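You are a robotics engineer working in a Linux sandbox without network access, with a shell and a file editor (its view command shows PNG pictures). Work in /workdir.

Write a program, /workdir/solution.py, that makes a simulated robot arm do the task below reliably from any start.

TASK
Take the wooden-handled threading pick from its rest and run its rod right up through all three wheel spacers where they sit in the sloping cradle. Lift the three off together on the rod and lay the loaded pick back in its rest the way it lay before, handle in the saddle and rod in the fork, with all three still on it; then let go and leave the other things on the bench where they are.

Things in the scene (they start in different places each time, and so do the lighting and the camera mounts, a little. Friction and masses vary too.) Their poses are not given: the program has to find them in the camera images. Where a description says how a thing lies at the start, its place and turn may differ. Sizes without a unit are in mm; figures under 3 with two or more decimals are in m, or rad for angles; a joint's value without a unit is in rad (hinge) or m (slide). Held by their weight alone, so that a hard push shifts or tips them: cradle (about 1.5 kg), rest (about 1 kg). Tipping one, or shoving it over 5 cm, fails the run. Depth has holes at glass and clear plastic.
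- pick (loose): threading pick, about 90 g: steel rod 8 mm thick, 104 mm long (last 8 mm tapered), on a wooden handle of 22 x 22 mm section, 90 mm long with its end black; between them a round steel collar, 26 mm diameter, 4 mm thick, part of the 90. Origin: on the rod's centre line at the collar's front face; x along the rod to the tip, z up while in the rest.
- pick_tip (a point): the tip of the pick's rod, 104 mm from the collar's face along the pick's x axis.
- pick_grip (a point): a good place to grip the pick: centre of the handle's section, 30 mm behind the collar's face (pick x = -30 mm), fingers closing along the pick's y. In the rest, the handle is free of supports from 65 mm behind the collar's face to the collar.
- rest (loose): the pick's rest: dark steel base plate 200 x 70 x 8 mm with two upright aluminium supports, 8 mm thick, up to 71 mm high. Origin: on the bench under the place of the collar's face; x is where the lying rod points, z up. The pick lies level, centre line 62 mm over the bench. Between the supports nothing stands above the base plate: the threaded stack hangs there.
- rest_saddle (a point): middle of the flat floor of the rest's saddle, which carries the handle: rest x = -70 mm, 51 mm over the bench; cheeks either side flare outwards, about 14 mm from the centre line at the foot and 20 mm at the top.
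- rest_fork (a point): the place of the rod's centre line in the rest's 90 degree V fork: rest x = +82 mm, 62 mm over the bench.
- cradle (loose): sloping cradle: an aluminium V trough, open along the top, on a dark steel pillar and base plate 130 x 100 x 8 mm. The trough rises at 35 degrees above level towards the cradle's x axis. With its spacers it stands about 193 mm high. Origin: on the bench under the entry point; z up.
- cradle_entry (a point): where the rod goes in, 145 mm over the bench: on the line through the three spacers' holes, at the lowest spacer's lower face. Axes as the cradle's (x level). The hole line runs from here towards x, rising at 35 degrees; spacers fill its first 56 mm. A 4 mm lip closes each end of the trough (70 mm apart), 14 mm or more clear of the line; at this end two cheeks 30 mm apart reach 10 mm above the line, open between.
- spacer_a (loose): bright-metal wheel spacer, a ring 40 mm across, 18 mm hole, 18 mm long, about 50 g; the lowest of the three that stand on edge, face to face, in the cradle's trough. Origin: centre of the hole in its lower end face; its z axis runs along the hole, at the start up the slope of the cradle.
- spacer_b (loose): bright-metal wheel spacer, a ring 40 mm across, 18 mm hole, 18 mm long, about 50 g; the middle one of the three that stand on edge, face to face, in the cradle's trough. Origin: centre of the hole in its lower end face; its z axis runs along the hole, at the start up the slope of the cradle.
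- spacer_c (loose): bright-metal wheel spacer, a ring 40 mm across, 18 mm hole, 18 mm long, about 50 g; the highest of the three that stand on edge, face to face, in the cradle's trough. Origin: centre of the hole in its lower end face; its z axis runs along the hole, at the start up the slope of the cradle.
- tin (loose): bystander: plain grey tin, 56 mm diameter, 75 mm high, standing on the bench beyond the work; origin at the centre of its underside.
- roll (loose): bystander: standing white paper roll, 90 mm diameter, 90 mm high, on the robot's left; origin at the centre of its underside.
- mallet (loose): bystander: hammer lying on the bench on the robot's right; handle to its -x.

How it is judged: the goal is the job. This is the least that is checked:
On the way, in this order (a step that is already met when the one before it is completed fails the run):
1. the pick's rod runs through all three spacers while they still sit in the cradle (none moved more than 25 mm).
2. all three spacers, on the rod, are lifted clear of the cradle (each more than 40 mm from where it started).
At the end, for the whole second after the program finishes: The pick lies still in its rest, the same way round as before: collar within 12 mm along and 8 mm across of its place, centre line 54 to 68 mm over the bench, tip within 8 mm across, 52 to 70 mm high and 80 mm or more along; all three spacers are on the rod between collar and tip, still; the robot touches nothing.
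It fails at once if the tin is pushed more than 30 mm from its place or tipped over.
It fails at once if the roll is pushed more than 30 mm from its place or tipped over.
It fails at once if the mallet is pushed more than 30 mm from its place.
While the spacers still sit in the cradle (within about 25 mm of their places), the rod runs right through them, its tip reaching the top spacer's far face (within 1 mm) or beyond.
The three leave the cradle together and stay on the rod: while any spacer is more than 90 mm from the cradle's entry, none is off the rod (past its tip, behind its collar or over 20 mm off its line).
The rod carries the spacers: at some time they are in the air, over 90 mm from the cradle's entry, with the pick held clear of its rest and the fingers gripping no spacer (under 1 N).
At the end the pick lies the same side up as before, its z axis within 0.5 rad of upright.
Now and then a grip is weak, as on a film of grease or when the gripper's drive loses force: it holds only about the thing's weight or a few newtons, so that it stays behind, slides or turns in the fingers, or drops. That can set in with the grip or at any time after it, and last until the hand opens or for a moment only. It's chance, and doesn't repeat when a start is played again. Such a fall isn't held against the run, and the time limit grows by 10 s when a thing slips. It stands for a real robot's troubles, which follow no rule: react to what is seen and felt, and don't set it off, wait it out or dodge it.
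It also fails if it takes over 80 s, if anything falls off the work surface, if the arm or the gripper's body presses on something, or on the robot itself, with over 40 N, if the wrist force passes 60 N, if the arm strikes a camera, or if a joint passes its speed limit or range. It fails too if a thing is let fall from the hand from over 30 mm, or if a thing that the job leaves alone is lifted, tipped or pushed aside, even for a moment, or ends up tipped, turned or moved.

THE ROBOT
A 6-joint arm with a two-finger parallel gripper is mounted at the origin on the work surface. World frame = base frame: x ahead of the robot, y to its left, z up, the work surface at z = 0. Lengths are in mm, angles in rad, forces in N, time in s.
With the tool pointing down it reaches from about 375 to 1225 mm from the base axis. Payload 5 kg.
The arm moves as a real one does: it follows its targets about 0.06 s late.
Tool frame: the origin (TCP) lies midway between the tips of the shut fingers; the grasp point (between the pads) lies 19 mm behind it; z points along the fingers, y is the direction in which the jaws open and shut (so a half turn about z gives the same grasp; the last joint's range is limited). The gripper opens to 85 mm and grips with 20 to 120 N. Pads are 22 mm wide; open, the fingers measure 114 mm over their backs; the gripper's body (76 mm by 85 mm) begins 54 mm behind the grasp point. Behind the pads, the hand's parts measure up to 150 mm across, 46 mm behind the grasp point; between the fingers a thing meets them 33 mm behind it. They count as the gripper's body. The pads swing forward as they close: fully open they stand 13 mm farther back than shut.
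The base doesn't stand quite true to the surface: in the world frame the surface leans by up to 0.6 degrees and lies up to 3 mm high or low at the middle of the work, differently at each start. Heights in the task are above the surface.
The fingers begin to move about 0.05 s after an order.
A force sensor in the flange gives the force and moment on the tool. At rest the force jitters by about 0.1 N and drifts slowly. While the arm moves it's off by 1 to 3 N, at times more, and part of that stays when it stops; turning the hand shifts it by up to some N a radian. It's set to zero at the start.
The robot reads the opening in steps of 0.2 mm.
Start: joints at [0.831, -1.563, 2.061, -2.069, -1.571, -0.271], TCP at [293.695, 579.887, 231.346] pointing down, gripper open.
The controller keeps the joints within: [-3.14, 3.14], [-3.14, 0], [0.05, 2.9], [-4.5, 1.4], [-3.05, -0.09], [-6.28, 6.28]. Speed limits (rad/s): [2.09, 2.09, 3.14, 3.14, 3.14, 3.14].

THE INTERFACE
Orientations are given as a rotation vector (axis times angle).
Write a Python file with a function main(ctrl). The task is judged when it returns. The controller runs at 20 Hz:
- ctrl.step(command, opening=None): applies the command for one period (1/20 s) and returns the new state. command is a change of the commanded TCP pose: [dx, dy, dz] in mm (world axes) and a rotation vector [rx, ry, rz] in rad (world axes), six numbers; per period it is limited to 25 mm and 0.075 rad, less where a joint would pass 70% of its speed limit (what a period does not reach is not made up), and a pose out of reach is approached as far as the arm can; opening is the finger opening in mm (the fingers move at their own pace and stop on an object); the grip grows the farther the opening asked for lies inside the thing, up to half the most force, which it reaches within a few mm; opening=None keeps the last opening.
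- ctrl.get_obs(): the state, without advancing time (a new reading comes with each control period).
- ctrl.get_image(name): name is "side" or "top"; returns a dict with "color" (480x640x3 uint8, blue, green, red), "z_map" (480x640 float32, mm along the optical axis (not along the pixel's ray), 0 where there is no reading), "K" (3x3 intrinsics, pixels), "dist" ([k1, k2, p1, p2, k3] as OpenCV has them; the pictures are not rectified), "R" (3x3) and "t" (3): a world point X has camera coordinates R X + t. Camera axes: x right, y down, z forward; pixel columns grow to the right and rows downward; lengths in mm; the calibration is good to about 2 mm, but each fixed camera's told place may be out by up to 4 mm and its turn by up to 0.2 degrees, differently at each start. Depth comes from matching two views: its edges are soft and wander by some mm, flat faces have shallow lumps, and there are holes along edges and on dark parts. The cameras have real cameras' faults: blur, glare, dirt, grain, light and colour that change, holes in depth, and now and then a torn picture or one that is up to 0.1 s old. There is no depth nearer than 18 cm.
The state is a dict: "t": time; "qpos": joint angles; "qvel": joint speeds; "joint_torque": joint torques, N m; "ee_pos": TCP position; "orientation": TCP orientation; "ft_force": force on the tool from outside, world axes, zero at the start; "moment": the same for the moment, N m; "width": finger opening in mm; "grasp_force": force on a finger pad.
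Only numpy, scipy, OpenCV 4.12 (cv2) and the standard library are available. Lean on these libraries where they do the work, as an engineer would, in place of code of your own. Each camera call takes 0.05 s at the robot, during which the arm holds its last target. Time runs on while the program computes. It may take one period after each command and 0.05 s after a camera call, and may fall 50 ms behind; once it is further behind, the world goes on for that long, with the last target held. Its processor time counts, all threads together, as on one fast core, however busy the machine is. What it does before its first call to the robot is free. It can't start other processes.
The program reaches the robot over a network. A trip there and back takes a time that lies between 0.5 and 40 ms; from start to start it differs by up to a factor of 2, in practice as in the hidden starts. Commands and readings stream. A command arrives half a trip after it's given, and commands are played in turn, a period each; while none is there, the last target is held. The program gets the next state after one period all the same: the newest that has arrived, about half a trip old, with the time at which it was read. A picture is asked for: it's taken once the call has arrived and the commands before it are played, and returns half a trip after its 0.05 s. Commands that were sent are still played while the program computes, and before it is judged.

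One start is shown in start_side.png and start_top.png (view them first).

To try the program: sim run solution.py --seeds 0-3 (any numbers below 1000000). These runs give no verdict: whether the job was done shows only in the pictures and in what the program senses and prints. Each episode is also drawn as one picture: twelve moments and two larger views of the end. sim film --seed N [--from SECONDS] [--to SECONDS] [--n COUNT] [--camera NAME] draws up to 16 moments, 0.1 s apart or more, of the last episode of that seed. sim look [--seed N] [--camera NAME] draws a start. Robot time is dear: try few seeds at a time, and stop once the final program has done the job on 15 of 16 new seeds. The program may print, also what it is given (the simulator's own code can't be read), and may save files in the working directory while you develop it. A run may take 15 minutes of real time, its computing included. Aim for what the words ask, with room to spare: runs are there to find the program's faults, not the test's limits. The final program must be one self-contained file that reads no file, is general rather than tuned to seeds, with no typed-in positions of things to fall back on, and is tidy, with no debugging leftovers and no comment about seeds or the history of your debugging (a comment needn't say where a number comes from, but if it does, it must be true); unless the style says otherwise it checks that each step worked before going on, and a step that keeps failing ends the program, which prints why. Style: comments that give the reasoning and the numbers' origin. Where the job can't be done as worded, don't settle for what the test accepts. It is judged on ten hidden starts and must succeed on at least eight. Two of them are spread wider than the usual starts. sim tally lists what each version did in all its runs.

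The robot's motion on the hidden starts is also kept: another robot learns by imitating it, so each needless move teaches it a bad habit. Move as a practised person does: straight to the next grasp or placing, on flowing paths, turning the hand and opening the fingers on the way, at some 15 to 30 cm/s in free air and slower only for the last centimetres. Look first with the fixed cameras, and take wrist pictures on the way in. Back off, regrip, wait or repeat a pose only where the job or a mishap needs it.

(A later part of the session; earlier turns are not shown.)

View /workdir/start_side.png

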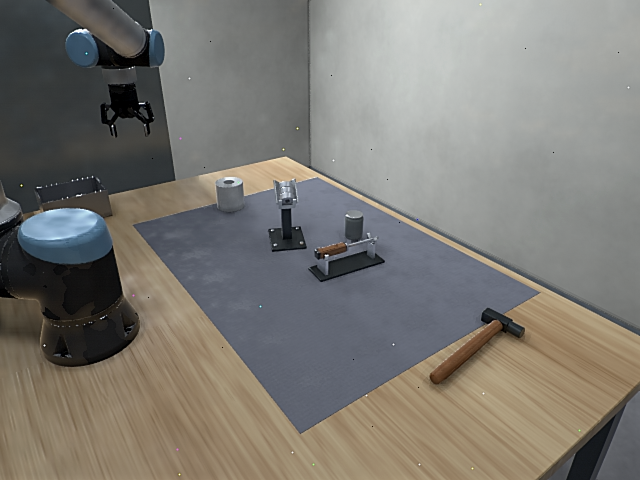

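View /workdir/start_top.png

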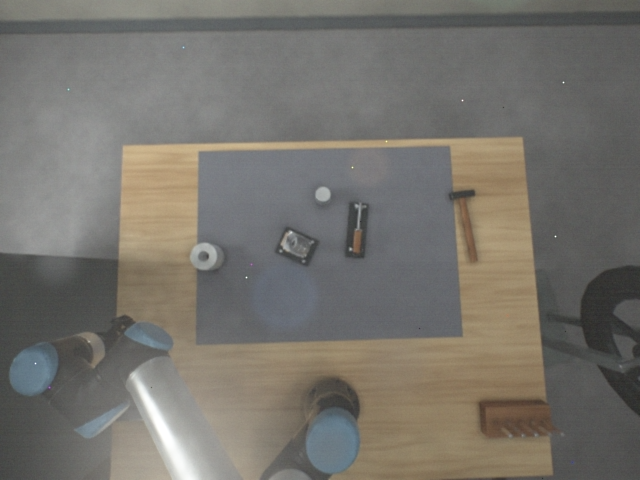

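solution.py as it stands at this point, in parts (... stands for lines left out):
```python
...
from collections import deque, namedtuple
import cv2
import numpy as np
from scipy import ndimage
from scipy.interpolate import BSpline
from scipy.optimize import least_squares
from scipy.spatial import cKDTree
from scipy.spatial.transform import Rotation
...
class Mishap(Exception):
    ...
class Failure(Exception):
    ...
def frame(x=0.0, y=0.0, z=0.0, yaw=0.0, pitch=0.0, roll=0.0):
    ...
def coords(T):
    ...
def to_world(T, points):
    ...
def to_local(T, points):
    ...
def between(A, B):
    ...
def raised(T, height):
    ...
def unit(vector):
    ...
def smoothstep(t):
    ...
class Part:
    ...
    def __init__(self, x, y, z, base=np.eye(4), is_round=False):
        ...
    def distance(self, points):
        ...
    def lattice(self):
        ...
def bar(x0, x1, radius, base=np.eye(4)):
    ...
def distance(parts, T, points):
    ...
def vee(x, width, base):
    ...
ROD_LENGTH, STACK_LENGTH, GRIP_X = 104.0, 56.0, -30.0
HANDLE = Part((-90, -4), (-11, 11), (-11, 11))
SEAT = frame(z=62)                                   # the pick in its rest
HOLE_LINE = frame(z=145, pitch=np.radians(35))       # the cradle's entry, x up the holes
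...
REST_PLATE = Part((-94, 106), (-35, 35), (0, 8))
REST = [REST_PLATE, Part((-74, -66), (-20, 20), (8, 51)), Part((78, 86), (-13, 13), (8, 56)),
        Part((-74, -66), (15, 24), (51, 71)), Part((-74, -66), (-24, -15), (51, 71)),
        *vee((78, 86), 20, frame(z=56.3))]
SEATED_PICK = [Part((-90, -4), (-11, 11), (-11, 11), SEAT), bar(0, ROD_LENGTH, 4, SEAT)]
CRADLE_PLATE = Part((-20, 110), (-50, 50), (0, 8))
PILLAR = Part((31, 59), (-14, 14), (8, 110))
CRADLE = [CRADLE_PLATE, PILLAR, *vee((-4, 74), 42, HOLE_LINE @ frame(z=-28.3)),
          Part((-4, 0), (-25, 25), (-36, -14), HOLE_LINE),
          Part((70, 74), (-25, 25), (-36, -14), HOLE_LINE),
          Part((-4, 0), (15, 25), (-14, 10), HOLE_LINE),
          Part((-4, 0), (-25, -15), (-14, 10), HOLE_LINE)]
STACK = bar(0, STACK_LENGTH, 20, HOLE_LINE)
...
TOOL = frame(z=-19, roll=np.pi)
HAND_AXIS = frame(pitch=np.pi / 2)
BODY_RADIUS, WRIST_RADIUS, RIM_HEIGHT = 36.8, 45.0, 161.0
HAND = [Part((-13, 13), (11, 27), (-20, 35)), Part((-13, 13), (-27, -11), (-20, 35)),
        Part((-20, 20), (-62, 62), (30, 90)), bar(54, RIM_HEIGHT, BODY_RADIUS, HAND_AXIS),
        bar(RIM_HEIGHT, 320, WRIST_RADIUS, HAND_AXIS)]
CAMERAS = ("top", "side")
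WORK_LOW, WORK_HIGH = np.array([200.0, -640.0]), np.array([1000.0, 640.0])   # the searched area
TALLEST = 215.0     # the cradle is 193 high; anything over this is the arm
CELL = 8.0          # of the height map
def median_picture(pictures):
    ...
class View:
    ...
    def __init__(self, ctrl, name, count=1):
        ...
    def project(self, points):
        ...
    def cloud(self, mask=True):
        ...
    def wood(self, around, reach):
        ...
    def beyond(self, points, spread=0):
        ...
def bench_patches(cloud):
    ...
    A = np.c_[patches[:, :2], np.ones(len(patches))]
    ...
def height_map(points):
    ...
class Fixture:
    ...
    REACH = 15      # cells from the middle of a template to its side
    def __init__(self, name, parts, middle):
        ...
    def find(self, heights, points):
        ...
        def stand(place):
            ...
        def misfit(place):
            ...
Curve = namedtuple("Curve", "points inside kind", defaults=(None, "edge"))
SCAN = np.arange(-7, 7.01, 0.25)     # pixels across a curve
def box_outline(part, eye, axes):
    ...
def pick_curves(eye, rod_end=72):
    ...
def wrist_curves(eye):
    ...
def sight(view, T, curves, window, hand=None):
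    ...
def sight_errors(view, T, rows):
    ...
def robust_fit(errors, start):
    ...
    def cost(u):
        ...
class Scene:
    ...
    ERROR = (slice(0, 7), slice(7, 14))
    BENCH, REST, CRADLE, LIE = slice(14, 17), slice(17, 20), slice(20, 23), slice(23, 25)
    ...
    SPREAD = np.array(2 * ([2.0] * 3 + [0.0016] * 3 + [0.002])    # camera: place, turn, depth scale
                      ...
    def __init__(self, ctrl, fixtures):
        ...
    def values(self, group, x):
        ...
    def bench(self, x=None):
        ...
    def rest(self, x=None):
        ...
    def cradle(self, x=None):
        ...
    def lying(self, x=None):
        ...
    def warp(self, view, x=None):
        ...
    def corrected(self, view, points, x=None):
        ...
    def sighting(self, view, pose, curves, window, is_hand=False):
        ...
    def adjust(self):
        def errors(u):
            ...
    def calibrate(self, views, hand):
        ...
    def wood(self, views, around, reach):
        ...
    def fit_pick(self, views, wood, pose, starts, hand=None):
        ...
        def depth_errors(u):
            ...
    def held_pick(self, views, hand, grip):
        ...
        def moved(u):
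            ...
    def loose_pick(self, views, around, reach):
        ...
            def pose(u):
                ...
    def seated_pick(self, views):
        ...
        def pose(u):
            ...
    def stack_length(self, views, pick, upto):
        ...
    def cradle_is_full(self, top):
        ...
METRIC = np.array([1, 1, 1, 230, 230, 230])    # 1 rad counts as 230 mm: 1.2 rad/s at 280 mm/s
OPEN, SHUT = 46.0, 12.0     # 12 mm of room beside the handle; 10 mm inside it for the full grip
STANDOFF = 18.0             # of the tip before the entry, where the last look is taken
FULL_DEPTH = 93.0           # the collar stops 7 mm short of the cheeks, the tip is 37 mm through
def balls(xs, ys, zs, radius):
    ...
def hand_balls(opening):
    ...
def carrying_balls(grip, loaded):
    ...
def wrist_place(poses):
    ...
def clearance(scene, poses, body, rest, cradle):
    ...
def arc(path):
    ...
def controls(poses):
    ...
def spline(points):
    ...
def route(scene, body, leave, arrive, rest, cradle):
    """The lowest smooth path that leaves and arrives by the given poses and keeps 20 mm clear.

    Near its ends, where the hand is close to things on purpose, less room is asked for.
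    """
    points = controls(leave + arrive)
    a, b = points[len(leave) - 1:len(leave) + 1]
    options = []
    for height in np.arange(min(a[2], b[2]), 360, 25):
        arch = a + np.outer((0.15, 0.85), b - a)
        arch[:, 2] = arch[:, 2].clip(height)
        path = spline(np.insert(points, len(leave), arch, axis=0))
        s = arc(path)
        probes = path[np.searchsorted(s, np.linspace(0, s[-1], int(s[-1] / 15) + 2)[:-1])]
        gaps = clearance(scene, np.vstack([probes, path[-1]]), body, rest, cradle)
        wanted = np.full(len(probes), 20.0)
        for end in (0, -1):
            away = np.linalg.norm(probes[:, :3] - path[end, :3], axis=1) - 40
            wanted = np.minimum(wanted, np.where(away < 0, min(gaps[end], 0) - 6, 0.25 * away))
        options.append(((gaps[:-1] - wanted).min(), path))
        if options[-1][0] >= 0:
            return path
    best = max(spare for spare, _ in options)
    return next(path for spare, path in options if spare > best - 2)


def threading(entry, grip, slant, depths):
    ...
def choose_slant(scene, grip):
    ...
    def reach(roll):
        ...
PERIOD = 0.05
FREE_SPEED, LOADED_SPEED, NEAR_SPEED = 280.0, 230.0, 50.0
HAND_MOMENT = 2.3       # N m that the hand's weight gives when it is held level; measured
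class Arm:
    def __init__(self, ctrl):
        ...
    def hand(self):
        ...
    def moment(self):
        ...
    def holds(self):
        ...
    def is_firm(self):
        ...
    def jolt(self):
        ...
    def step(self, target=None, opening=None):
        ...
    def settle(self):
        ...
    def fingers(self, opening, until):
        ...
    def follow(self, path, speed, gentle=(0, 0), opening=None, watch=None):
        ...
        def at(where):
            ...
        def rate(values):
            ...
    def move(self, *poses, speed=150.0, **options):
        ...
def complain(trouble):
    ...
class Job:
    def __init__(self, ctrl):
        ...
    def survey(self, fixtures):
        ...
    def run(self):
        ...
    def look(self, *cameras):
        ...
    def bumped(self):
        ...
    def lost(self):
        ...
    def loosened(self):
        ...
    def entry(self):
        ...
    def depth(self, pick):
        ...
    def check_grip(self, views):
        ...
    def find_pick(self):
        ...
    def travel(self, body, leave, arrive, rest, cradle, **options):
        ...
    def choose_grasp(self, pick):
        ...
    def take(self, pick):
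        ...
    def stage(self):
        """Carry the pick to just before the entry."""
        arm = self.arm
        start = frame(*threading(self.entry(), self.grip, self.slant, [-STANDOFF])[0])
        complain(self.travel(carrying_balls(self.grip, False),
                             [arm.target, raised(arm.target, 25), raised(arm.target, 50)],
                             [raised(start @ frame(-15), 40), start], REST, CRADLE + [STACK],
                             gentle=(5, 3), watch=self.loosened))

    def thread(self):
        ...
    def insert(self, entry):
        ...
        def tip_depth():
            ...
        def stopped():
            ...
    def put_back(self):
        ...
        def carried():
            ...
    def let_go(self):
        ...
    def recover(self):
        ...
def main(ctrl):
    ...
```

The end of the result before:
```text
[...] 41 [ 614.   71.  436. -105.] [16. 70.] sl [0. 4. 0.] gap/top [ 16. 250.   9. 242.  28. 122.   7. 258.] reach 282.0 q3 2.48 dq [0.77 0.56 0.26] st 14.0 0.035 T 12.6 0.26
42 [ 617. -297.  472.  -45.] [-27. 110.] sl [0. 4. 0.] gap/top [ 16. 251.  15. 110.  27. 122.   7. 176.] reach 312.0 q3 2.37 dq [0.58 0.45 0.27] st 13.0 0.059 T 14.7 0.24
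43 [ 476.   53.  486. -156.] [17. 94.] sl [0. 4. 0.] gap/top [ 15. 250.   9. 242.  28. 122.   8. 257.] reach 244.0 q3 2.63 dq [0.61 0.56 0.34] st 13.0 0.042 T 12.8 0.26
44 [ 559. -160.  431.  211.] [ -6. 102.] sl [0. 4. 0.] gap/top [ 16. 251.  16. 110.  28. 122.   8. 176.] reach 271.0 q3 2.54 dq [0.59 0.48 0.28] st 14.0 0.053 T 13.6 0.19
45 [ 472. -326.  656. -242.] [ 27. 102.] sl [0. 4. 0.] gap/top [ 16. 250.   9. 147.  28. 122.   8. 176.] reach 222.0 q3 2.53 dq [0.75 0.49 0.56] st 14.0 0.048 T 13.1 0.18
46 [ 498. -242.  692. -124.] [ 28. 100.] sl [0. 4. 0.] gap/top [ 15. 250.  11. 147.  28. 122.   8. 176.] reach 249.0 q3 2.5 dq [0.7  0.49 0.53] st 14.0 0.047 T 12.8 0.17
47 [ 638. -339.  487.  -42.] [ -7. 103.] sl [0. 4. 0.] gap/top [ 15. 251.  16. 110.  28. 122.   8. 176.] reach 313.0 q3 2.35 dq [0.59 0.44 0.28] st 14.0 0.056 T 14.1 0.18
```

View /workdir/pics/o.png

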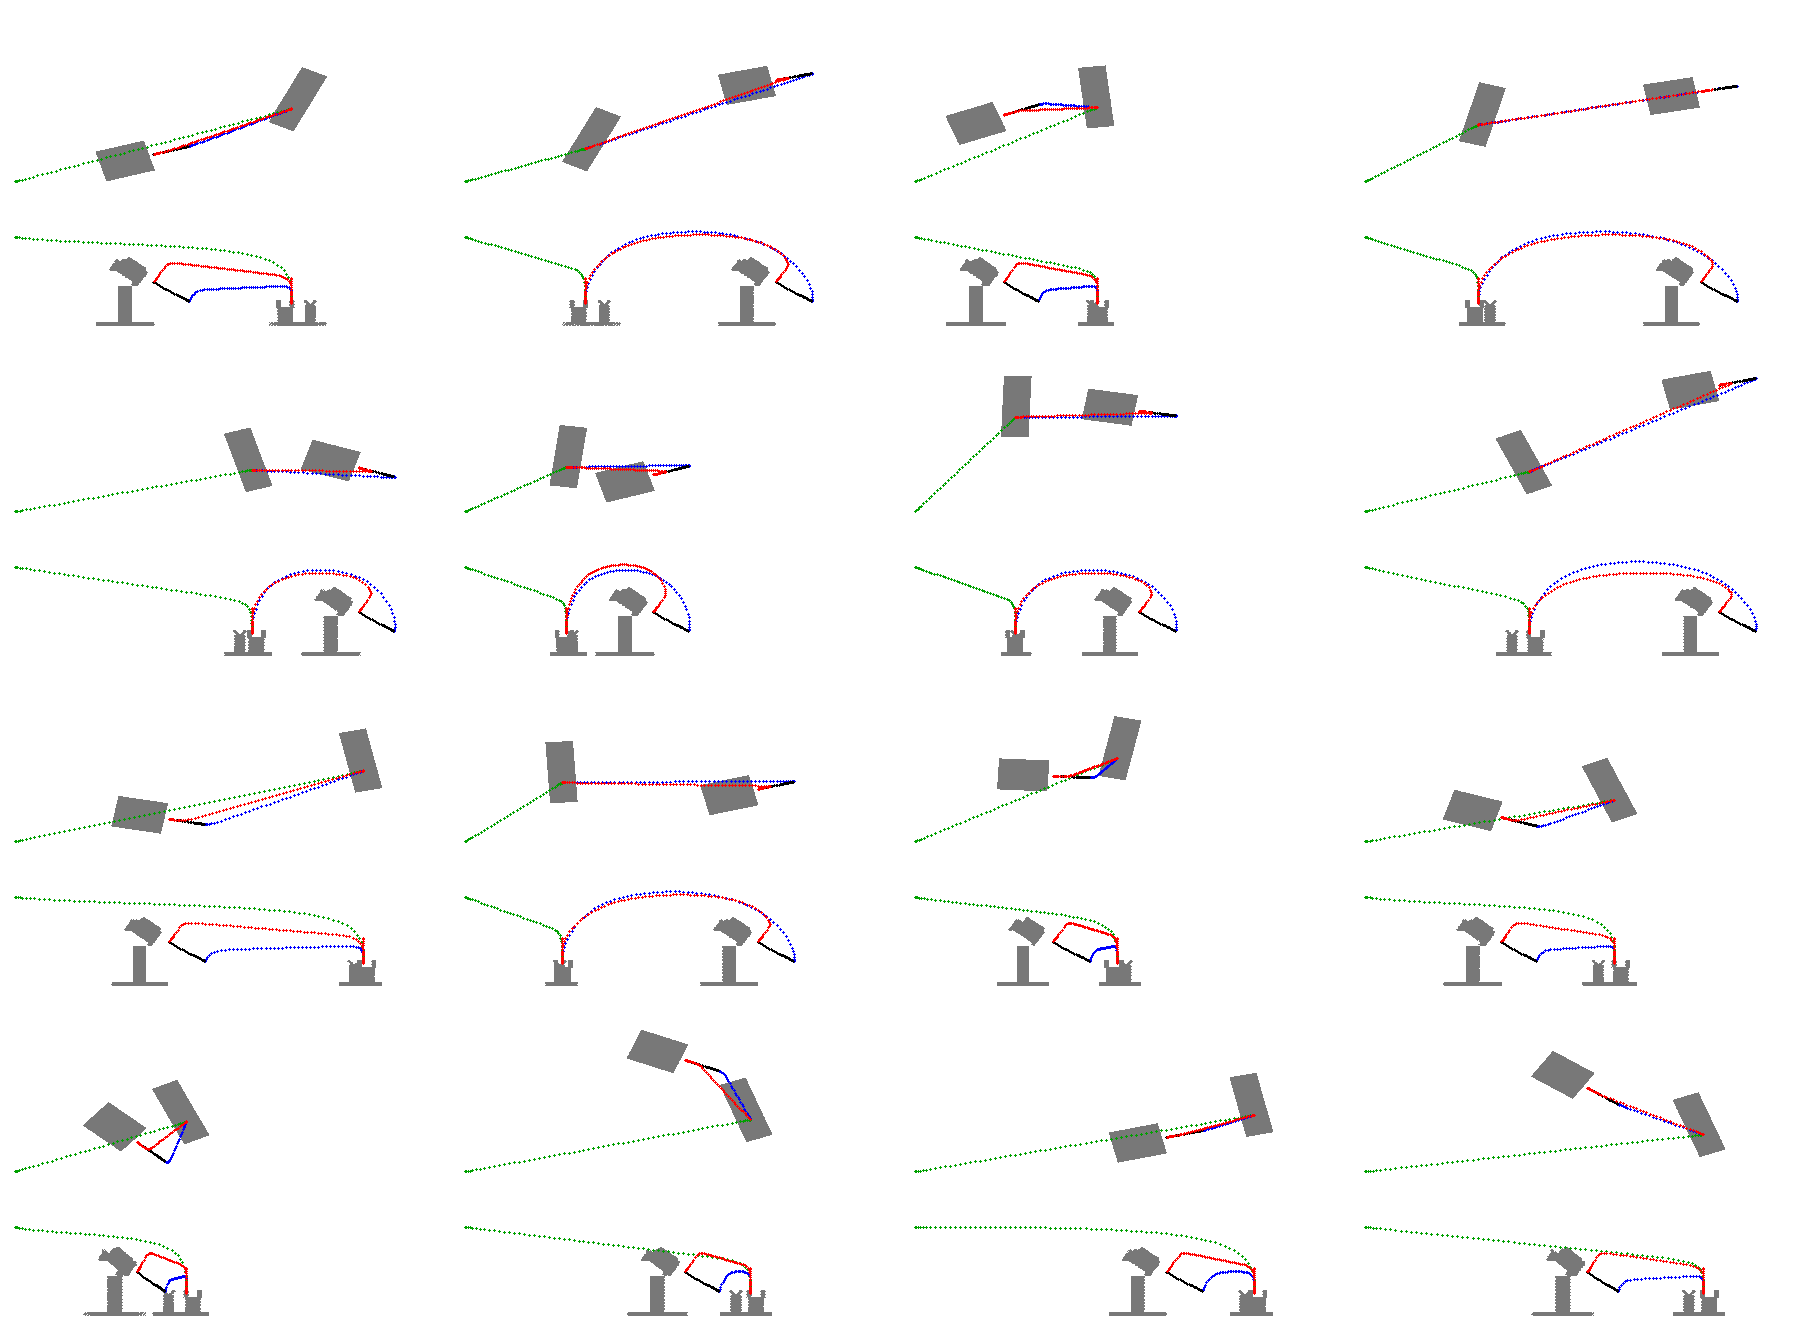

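```bash
cd /workdir; sed -i 's/raised(start @ frame(-15), 40)/raised(start @ frame(-28), 45)/; s/min(gaps\[end\], 0) - 6, 0.25 \* away))/min(gaps[end], 0) - 6, 6 + away \/ 4))/' solution.py; export OPENBLAS_NUM_THREADS=1; python3 plan.py 1 150 > plan.txt; python3 - <<'E'
import re,numpy as np
G=np.array([[float(x) for x in re.search(r'gap/top \[(.*?)\]',l).group(1).split()] for l in open('/workdir/plan.txt')]);print(np.sort(G,0)[:6],G.max(0))
E
cat solution.py wrap.py > dev.py; sim run dev.py --seeds 0,2,16,18,30 2>&1 || true
```

```text
[[ 15. 250.   1. 109.  -2. 122.   7. 176.]
 [ 15. 250.   3. 110.   4. 122.   7. 176.]
 [ 15. 250.   4. 110.  10. 122.   7. 176.]
 [ 15. 250.   6. 110.  11. 122.   7. 176.]
 [ 15. 250.   7. 110.  11. 122.   7. 176.]
 [ 15. 250.   8. 110.  11. 122.   7. 176.]] [ 16. 271.  21. 312.  28. 122.   9. 258.]
seed 0: ran (39.02 s, 1.56 s of it while the program computed)
  peaks (forces smoothed over 0.04 s; joint_speed as a share of its limit): {'wrist_N': 13.9, 'joint_speed': 0.48}
  printed:
     cal entry moved [0.22 0.65 0.01] [5]
    5.6 s: the grip went weak
     held (array([-5.57, 42.27, 51.36]), np.float64(360.0531204258196), 208)
    8.3 s: the hand ran into something
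     held (array([  2.73, -11.37,  -1.65]), np.float64(26.858975830306413), 87)
     held (array([ 8.99, -4.43,  0.15]), np.float64(18.509817719414958), 93)
     seated False [array([-13.06]), array([-82.86,   6.18,   4.11,  68.72,   2.28,  -6.5 ]), array([0.77]), array([128])]
     seated False [array([-6.07]), array([-75.93,   2.22,   1.12,  75.77,   0.6 ,  -8.17]), array([0.77]), array([269])]
     loose [516.58 306.63  49.29   0.17  -0.36  -0.  ] [np.float64(0.12870583834791197), np.float64(2.1516135753924925)]
     held (array([ 7.4 ,  5.97, 12.78]), np.float64(33.74634351872772), 113)
     seated True [array([-6.53]), array([-76.53,   5.49,  -1.42,  75.46,   5.29,  -2.45]), array([0.89]), array([139])]
     slant [0. 4. 0.] grip [30.  0. -0.  0.  0.  0.] cradle [ 580.03 -274.98    1.17] rest [539.89 307.93   0.16]
     cal entry moved [ 0.74  0.37 -0.14] [6, 9]
     held (array([-0.75, -0.64,  1.93]), np.float64(2.1130079081063626), 395)
     held (array([-13.22,  31.  ,  59.55]), np.float64(330.04237310080975), 156)
     seated False [array([-5.53]), array([-75.53,   7.87,  -2.65,  76.47,   7.07,  -2.79]), array([0.81]), array([163])]
     seated True [array([-7.95]), array([-77.95,   3.1 ,  -0.49,  74.05,   2.89,  -0.45]), array([0.93]), array([273])]
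     stack 56.0
    Done: the pick lies in its rest with the three spacers on its rod.
    LOG /workdir/data/r7871.pkl [('take', 0), ('cal', 3.9), ('stage', 4.1), ('recover', 5.6), ('put_back', 5.8), ('recover', 8.3), ('put_back', 8.5), ('let_go', 10.5), ('find_pick', 11.3), ('take', 13.9), ('put_back', 17.4), ('let_go', 20.0), ('find_pick', 20.9), ('take', 21.0), ('stage', 22.6), ('cal', 26.4), ('insert', 26.4), ('put_back', 28.4), ('let_go', 33.7), ('find_pick', 34.5)]
seed 2: stopped at 78.31 s: the program stopped with an error, or used up its computing time (78.31 s, 2.04 s of it while the program computed)
  peaks (forces smoothed over 0.04 s; joint_speed as a share of its limit): {'wrist_N': 33.1, 'joint_speed': 0.42}
  printed:
    Traceback (most recent call last):
      File "/workdir/dev.py", line 1207, in main
        fn='/workdir/data/r%d.pkl'%int(abs(_LOG['shots'][0][1]['t'][0]*1000)); _pk.dump(_LOG,open(fn,'wb')); print('LOG',fn,[(m[0],round(m[1],1)) for m in _LOG['marks']])
                                                                               ~~~~~~~~^^^^^^^^^^^^^^^^^^^^
    OSError: [Errno 27] File too large
     cal entry moved [-1.88  3.16 -0.  ] [7]
     slant [0. 4. 0.] grip [26.17  0.   -1.28  0.   -0.    0.  ] cradle [ 440.15 -262.15    0.91] rest [595.47 162.36  -0.32]
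     cal entry moved [-0.01 -0.45 -0.05] [6, 10]
     held (array([-5.29, 20.34,  0.32]), np.float64(166.0117896631153), 364)
    8.4 s: the pick has turned or slid in the fingers
     held (array([ 5.96, -1.13, -0.34]), np.float64(0.7661166483172386), 392)
     held (array([  4.36, -18.38,   1.61]), np.float64(199.89676912525687), 112)
     seated False [array([3.36]), array([-66.63,   6.77,  -1.03,  85.34,   5.1 ,  -3.01]), array([0.86]), array([176])]
     seated False [array([3.35]), array([-66.64,   6.02,  -0.87,  85.34,   4.46,  -2.84]), array([0.88]), array([370])]
     loose [600.48 166.21  59.72  -0.32  -0.02   0.  ] [np.float64(0.2796761432474384), np.float64(1.7947960956980338)]
     held (array([-0.99,  1.94, -0.63]), np.float64(2.5608698145153075), 124)
     seated False [array([1.16]), array([-68.84,   7.04,  -0.67,  83.15,   6.84,  -2.39]), array([0.82]), array([184])]
     seated False [array([0.97]), array([-69.02,   6.91,  -1.11,  82.97,   7.88,  -2.35]), array([0.85]), array([381])]
     loose [598.92 169.45  59.6   -0.29  -0.02   0.  ] [np.float64(0.17518804712026748), np.float64(1.927530868388943)]
     held (array([-0.02,  3.19,  2.15]), np.float64(5.042444382726659), 118)
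     seated False [array([-1.01]), array([-71.  ,   7.66,  -0.09,  80.98,   5.64,  -1.39]), array([0.89]), array([160])]
     seated False [array([-0.3]), array([-70.29,   9.13,  -0.95,  81.69,   6.37,  -1.61]), array([0.85]), array([386])]
     loose [597.87 169.87  60.29  -0.33  -0.01   0.  ] [np.float64(0.2717501562198345), np.float64(1.727814553676073)]
     held (array([0.36, 3.5 , 2.16]), np.float64(5.706530424642713), 115)
     seated False [array([1.21]), array([-68.79,   8.15,  -0.69,  83.2 ,   7.3 ,  -2.42]), array([0.81]), array([186])]
     seated False [array([0.91]), array([-69.08,   8.34,  -1.01,  82.91,   7.03,  -2.31]), array([0.9]), array([367])]
     loose [599.02 169.49  59.81  -0.32  -0.02  -0.  ] [np.float64(0.2744614157369411), np.float64(2.0606678645751595)]
     held (array([-1.08,  3.73,  1.83]), np.float64(6.3884470196405205), 123)
     seated False [array([1.16]), array([-68.83,   7.39,  -0.6 ,  83.15,   5.34,  -1.3 ]), array([0.89]), array([174])]
     seated False [array([0.97]), array([-69.03,   8.2 ,  -1.34,  82.97,   6.87,  -2.08]), array([0.88]), array([383])]
     loose [598.96 169.25  59.85  -0.32  -0.01  -0.  ] [np.float64(0.260689311820129), np.float64(1.7278696646402552)]
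     held (array([9.54, 4.08, 1.79]), np.float64(18.374167139547183), 116)
     seated False [array([0.99]), array([-69.  ,   5.6 ,  -0.4 ,  82.99,   3.99,  -1.73]), array([0.84]), array([177])]
     seated False [array([-8.09]), array([-78.08,   7.15,  -1.18,  73.89,   4.01,  -2.  ]), array([0.87]), array([373])]
     loose [589.56 169.96  60.15  -0.34  -0.01  -0.  ] [np.float64(0.2764715017239599), np.float64(1.7958030971855172)]
     held (array([-0.48,  8.68,  8.51]), np.float64(20.242582475975993), 120)
     seated False [array([1.26]), array([-68.73,   7.37,  -0.72,  83.25,   5.18,  -2.62]), array([0.8]), array([187])]
     seated False [array([1.04]), array([-68.96,   7.01,  -0.71,  83.03,   5.82,  -2.65]), array([0.89]), array([365])]
     loose [598.73 168.26  59.79  -0.32  -0.02  -0.  ] [np.float64(0.2613843343457764), np.float64(1.927817049241264)]
    Stopped: eight tries went wrong.
seed 16: ran (32.99 s, 1.73 s of it while the program computed)
  peaks (forces smoothed over 0.04 s; joint_speed as a share of its limit): {'wrist_N': 7.44, 'joint_speed': 0.41}
  printed:
     cal entry moved [-0.12 -0.98  0.39] [12]
    5.6 s: the grip went weak
     seated True [array([-0.59]), array([-70.56,  -1.22,  -0.52,  81.39,   2.12,  -2.32]), array([0.89]), array([251])]
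     slant [0. 4. 0.] grip [30.  0. -0.  0. -0.  0.] cradle [583.12 104.88   1.32] rest [ 548.92 -104.1     0.25]
     cal entry moved [ 2.72 -0.79 -1.65] [5, 8]
     held (array([ 2.64,  1.09, -0.07]), np.float64(1.9137888057114572), 224)
    12.5 s: the spacers did not come up with the rod
     cal entry moved [ 0.21  0.07 -0.14] [5, 7]
     held (array([ -5.33, -21.17,  22.19]), np.float64(278.59413136844154), 221)
    15.1 s: the spacers did not come up with the rod
     seated False [array([-0.59]), array([-70.56,  -1.22,  -0.52,  81.39,   2.12,  -2.32]), array([0.89]), array([251])]
     seated False [array([-0.59]), array([-70.56,  -1.22,  -0.52,  81.39,   2.12,  -2.32]), array([0.89]), array([251])]
     loose [572.1   72.18  79.64   1.34   0.92   0.  ] [np.float64(0.5798935122902584), np.float64(1.4855407435110823)]
     cal entry moved [ 0.2  -0.02 -0.07] [6, 3]
     held (array([1.91, 1.01, 2.42]), np.float64(0.9384847783506942), 149)
     held (array([-21.62,  10.51,  30.94]), np.float64(125.42396414207866), 194)
     seated True [array([6.97]), array([-63.01,   0.42,   0.14,  88.95,   1.38,  -3.35]), array([0.96]), array([236])]
     stack 74.0
    Done: the pick lies in its rest with the three spacers on its rod.
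    LOG /workdir/data/r22336.pkl [('take', 0), ('cal', 5.2), ('stage', 5.4), ('recover', 5.6), ('let_go', 5.8), ('find_pick', 6.7), ('take', 6.8), ('stage', 7.9), ('cal', 10.0), ('insert', 10.0), ('put_back', 12.1), ('recover', 12.5), ('cal', 13.3), ('insert', 13.3), ('put_back', 14.7), ('recover', 15.1), ('let_go', 16.2), ('find_pick', 17.2), ('take', 20.2), ('cal', 24.8), ('insert', 24.8), ('put_back', 26.7), ('let_go', 30.3), ('find_pick', 31.2)]
seed 18: ran (26.75 s, 1.38 s of it while the program computed)
  peaks (forces smoothed over 0.04 s; joint_speed as a share of its limit): {'wrist_N': 19.8, 'joint_speed': 0.5}
  printed:
     cal entry moved [-0.25 -1.92  0.17] [12]
    6.5 s: the grip went weak
     held (array([ 1.02,  0.61, -1.29]), np.float64(1.3215237417363932), 200)
     held (array([11.26, -0.65, -3.32]), np.float64(14.723261367952714), 91)
     seated True [array([-7.76]), array([-77.76,   2.48,  -2.14,  74.23,   2.42,  -4.28]), array([0.96]), array([136])]
    12.0 s: the grip went weak
     held (array([-5.18, -0.17, -3.14]), np.float64(7.633140911797607), 116)
     held (array([-3.69,  2.49, -0.03]), np.float64(5.422349965703119), 93)
     seated True [array([-2.]), array([-71.99,   2.16,  -2.  ,  79.98,   3.26,   0.82]), array([0.98]), array([129])]
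     slant [0. 4. 0.] grip [30.  0.  0.  0. -0.  0.] cradle [500.89  84.58   0.99] rest [580.79 -91.94   0.05]
     cal entry moved [-0.95 -0.47  1.14] [5, 7]
     held (array([1.57, 0.72, 2.3 ]), np.float64(0.6114609035887268), 222)
     held (array([-1.2 ,  1.18,  1.03]), np.float64(1.088627539312762), 108)
     seated True [array([-1.81]), array([-71.81,   0.86,  -1.16,  80.19,   2.07,  -1.29]), array([0.96]), array([133])]
     stack 72.0
    Done: the pick lies in its rest with the three spacers on its rod.
    LOG /workdir/data/r106.pkl [('take', 0), ('cal', 5.2), ('stage', 5.4), ('recover', 6.5), ('put_back', 6.7), ('let_go', 9.5), ('find_pick', 10.4), ('take', 10.5), ('stage', 11.6), ('recover', 12.0), ('put_back', 12.2), ('let_go', 14.6), ('find_pick', 15.4), ('take', 15.6), ('stage', 16.8), ('cal', 18.9), ('insert', 18.9), ('put_back', 20.8), ('let_go', 24.2), ('find_pick', 25.1)]
seed 30: ran (17.86 s, 1.23 s of it while the program computed)
  peaks (forces smoothed over 0.04 s; joint_speed as a share of its limit): {'wrist_N': 5.41, 'joint_speed': 0.47}
  printed:
     cal entry moved [-0.93  0.38 -0.21] [8]
     slant [0. 4. 0.] grip [30.07  0.   -0.77  0.    0.    0.  ] cradle [473.8  -56.68   1.91] rest [513.02 128.21  -0.27]
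     cal entry moved [ 0.36  0.08 -0.69] [4, 10]
     held (array([ 2.69, -1.1 , -0.84]), np.float64(2.592738947178088), 280)
    10.6 s: the hand ran into something
     held (array([ 3.46, -1.01,  0.05]), np.float64(3.1252152187709554), 300)
     held (array([1.27, 0.57, 1.22]), np.float64(0.6407713146414209), 122)
     seated True [array([0.19]), array([-69.8 ,   2.24,  -1.09,  82.19,   1.87,   0.01]), array([0.77]), array([253])]
     stack 76.0
    Done: the pick lies in its rest with the three spacers on its rod.
    LOG /workdir/data/r9733.pkl [('take', 0), ('cal', 4.4), ('stage', 4.7), ('cal', 8.1), ('insert', 8.1), ('put_back', 10.0), ('recover', 10.6), ('put_back', 10.8), ('let_go', 15.4), ('find_pick', 16.2)]
seed 0 drawn, picture: /workdir/pics/film_14_0.png
seed 2 drawn, picture: /workdir/pics/film_14_2.png
seed 16 drawn, picture: /workdir/pics/film_14_16.png
seed 18 drawn, picture: /workdir/pics/film_14_18.png
seed 30 drawn, picture: /workdir/pics/film_14_30.png
5 run
```

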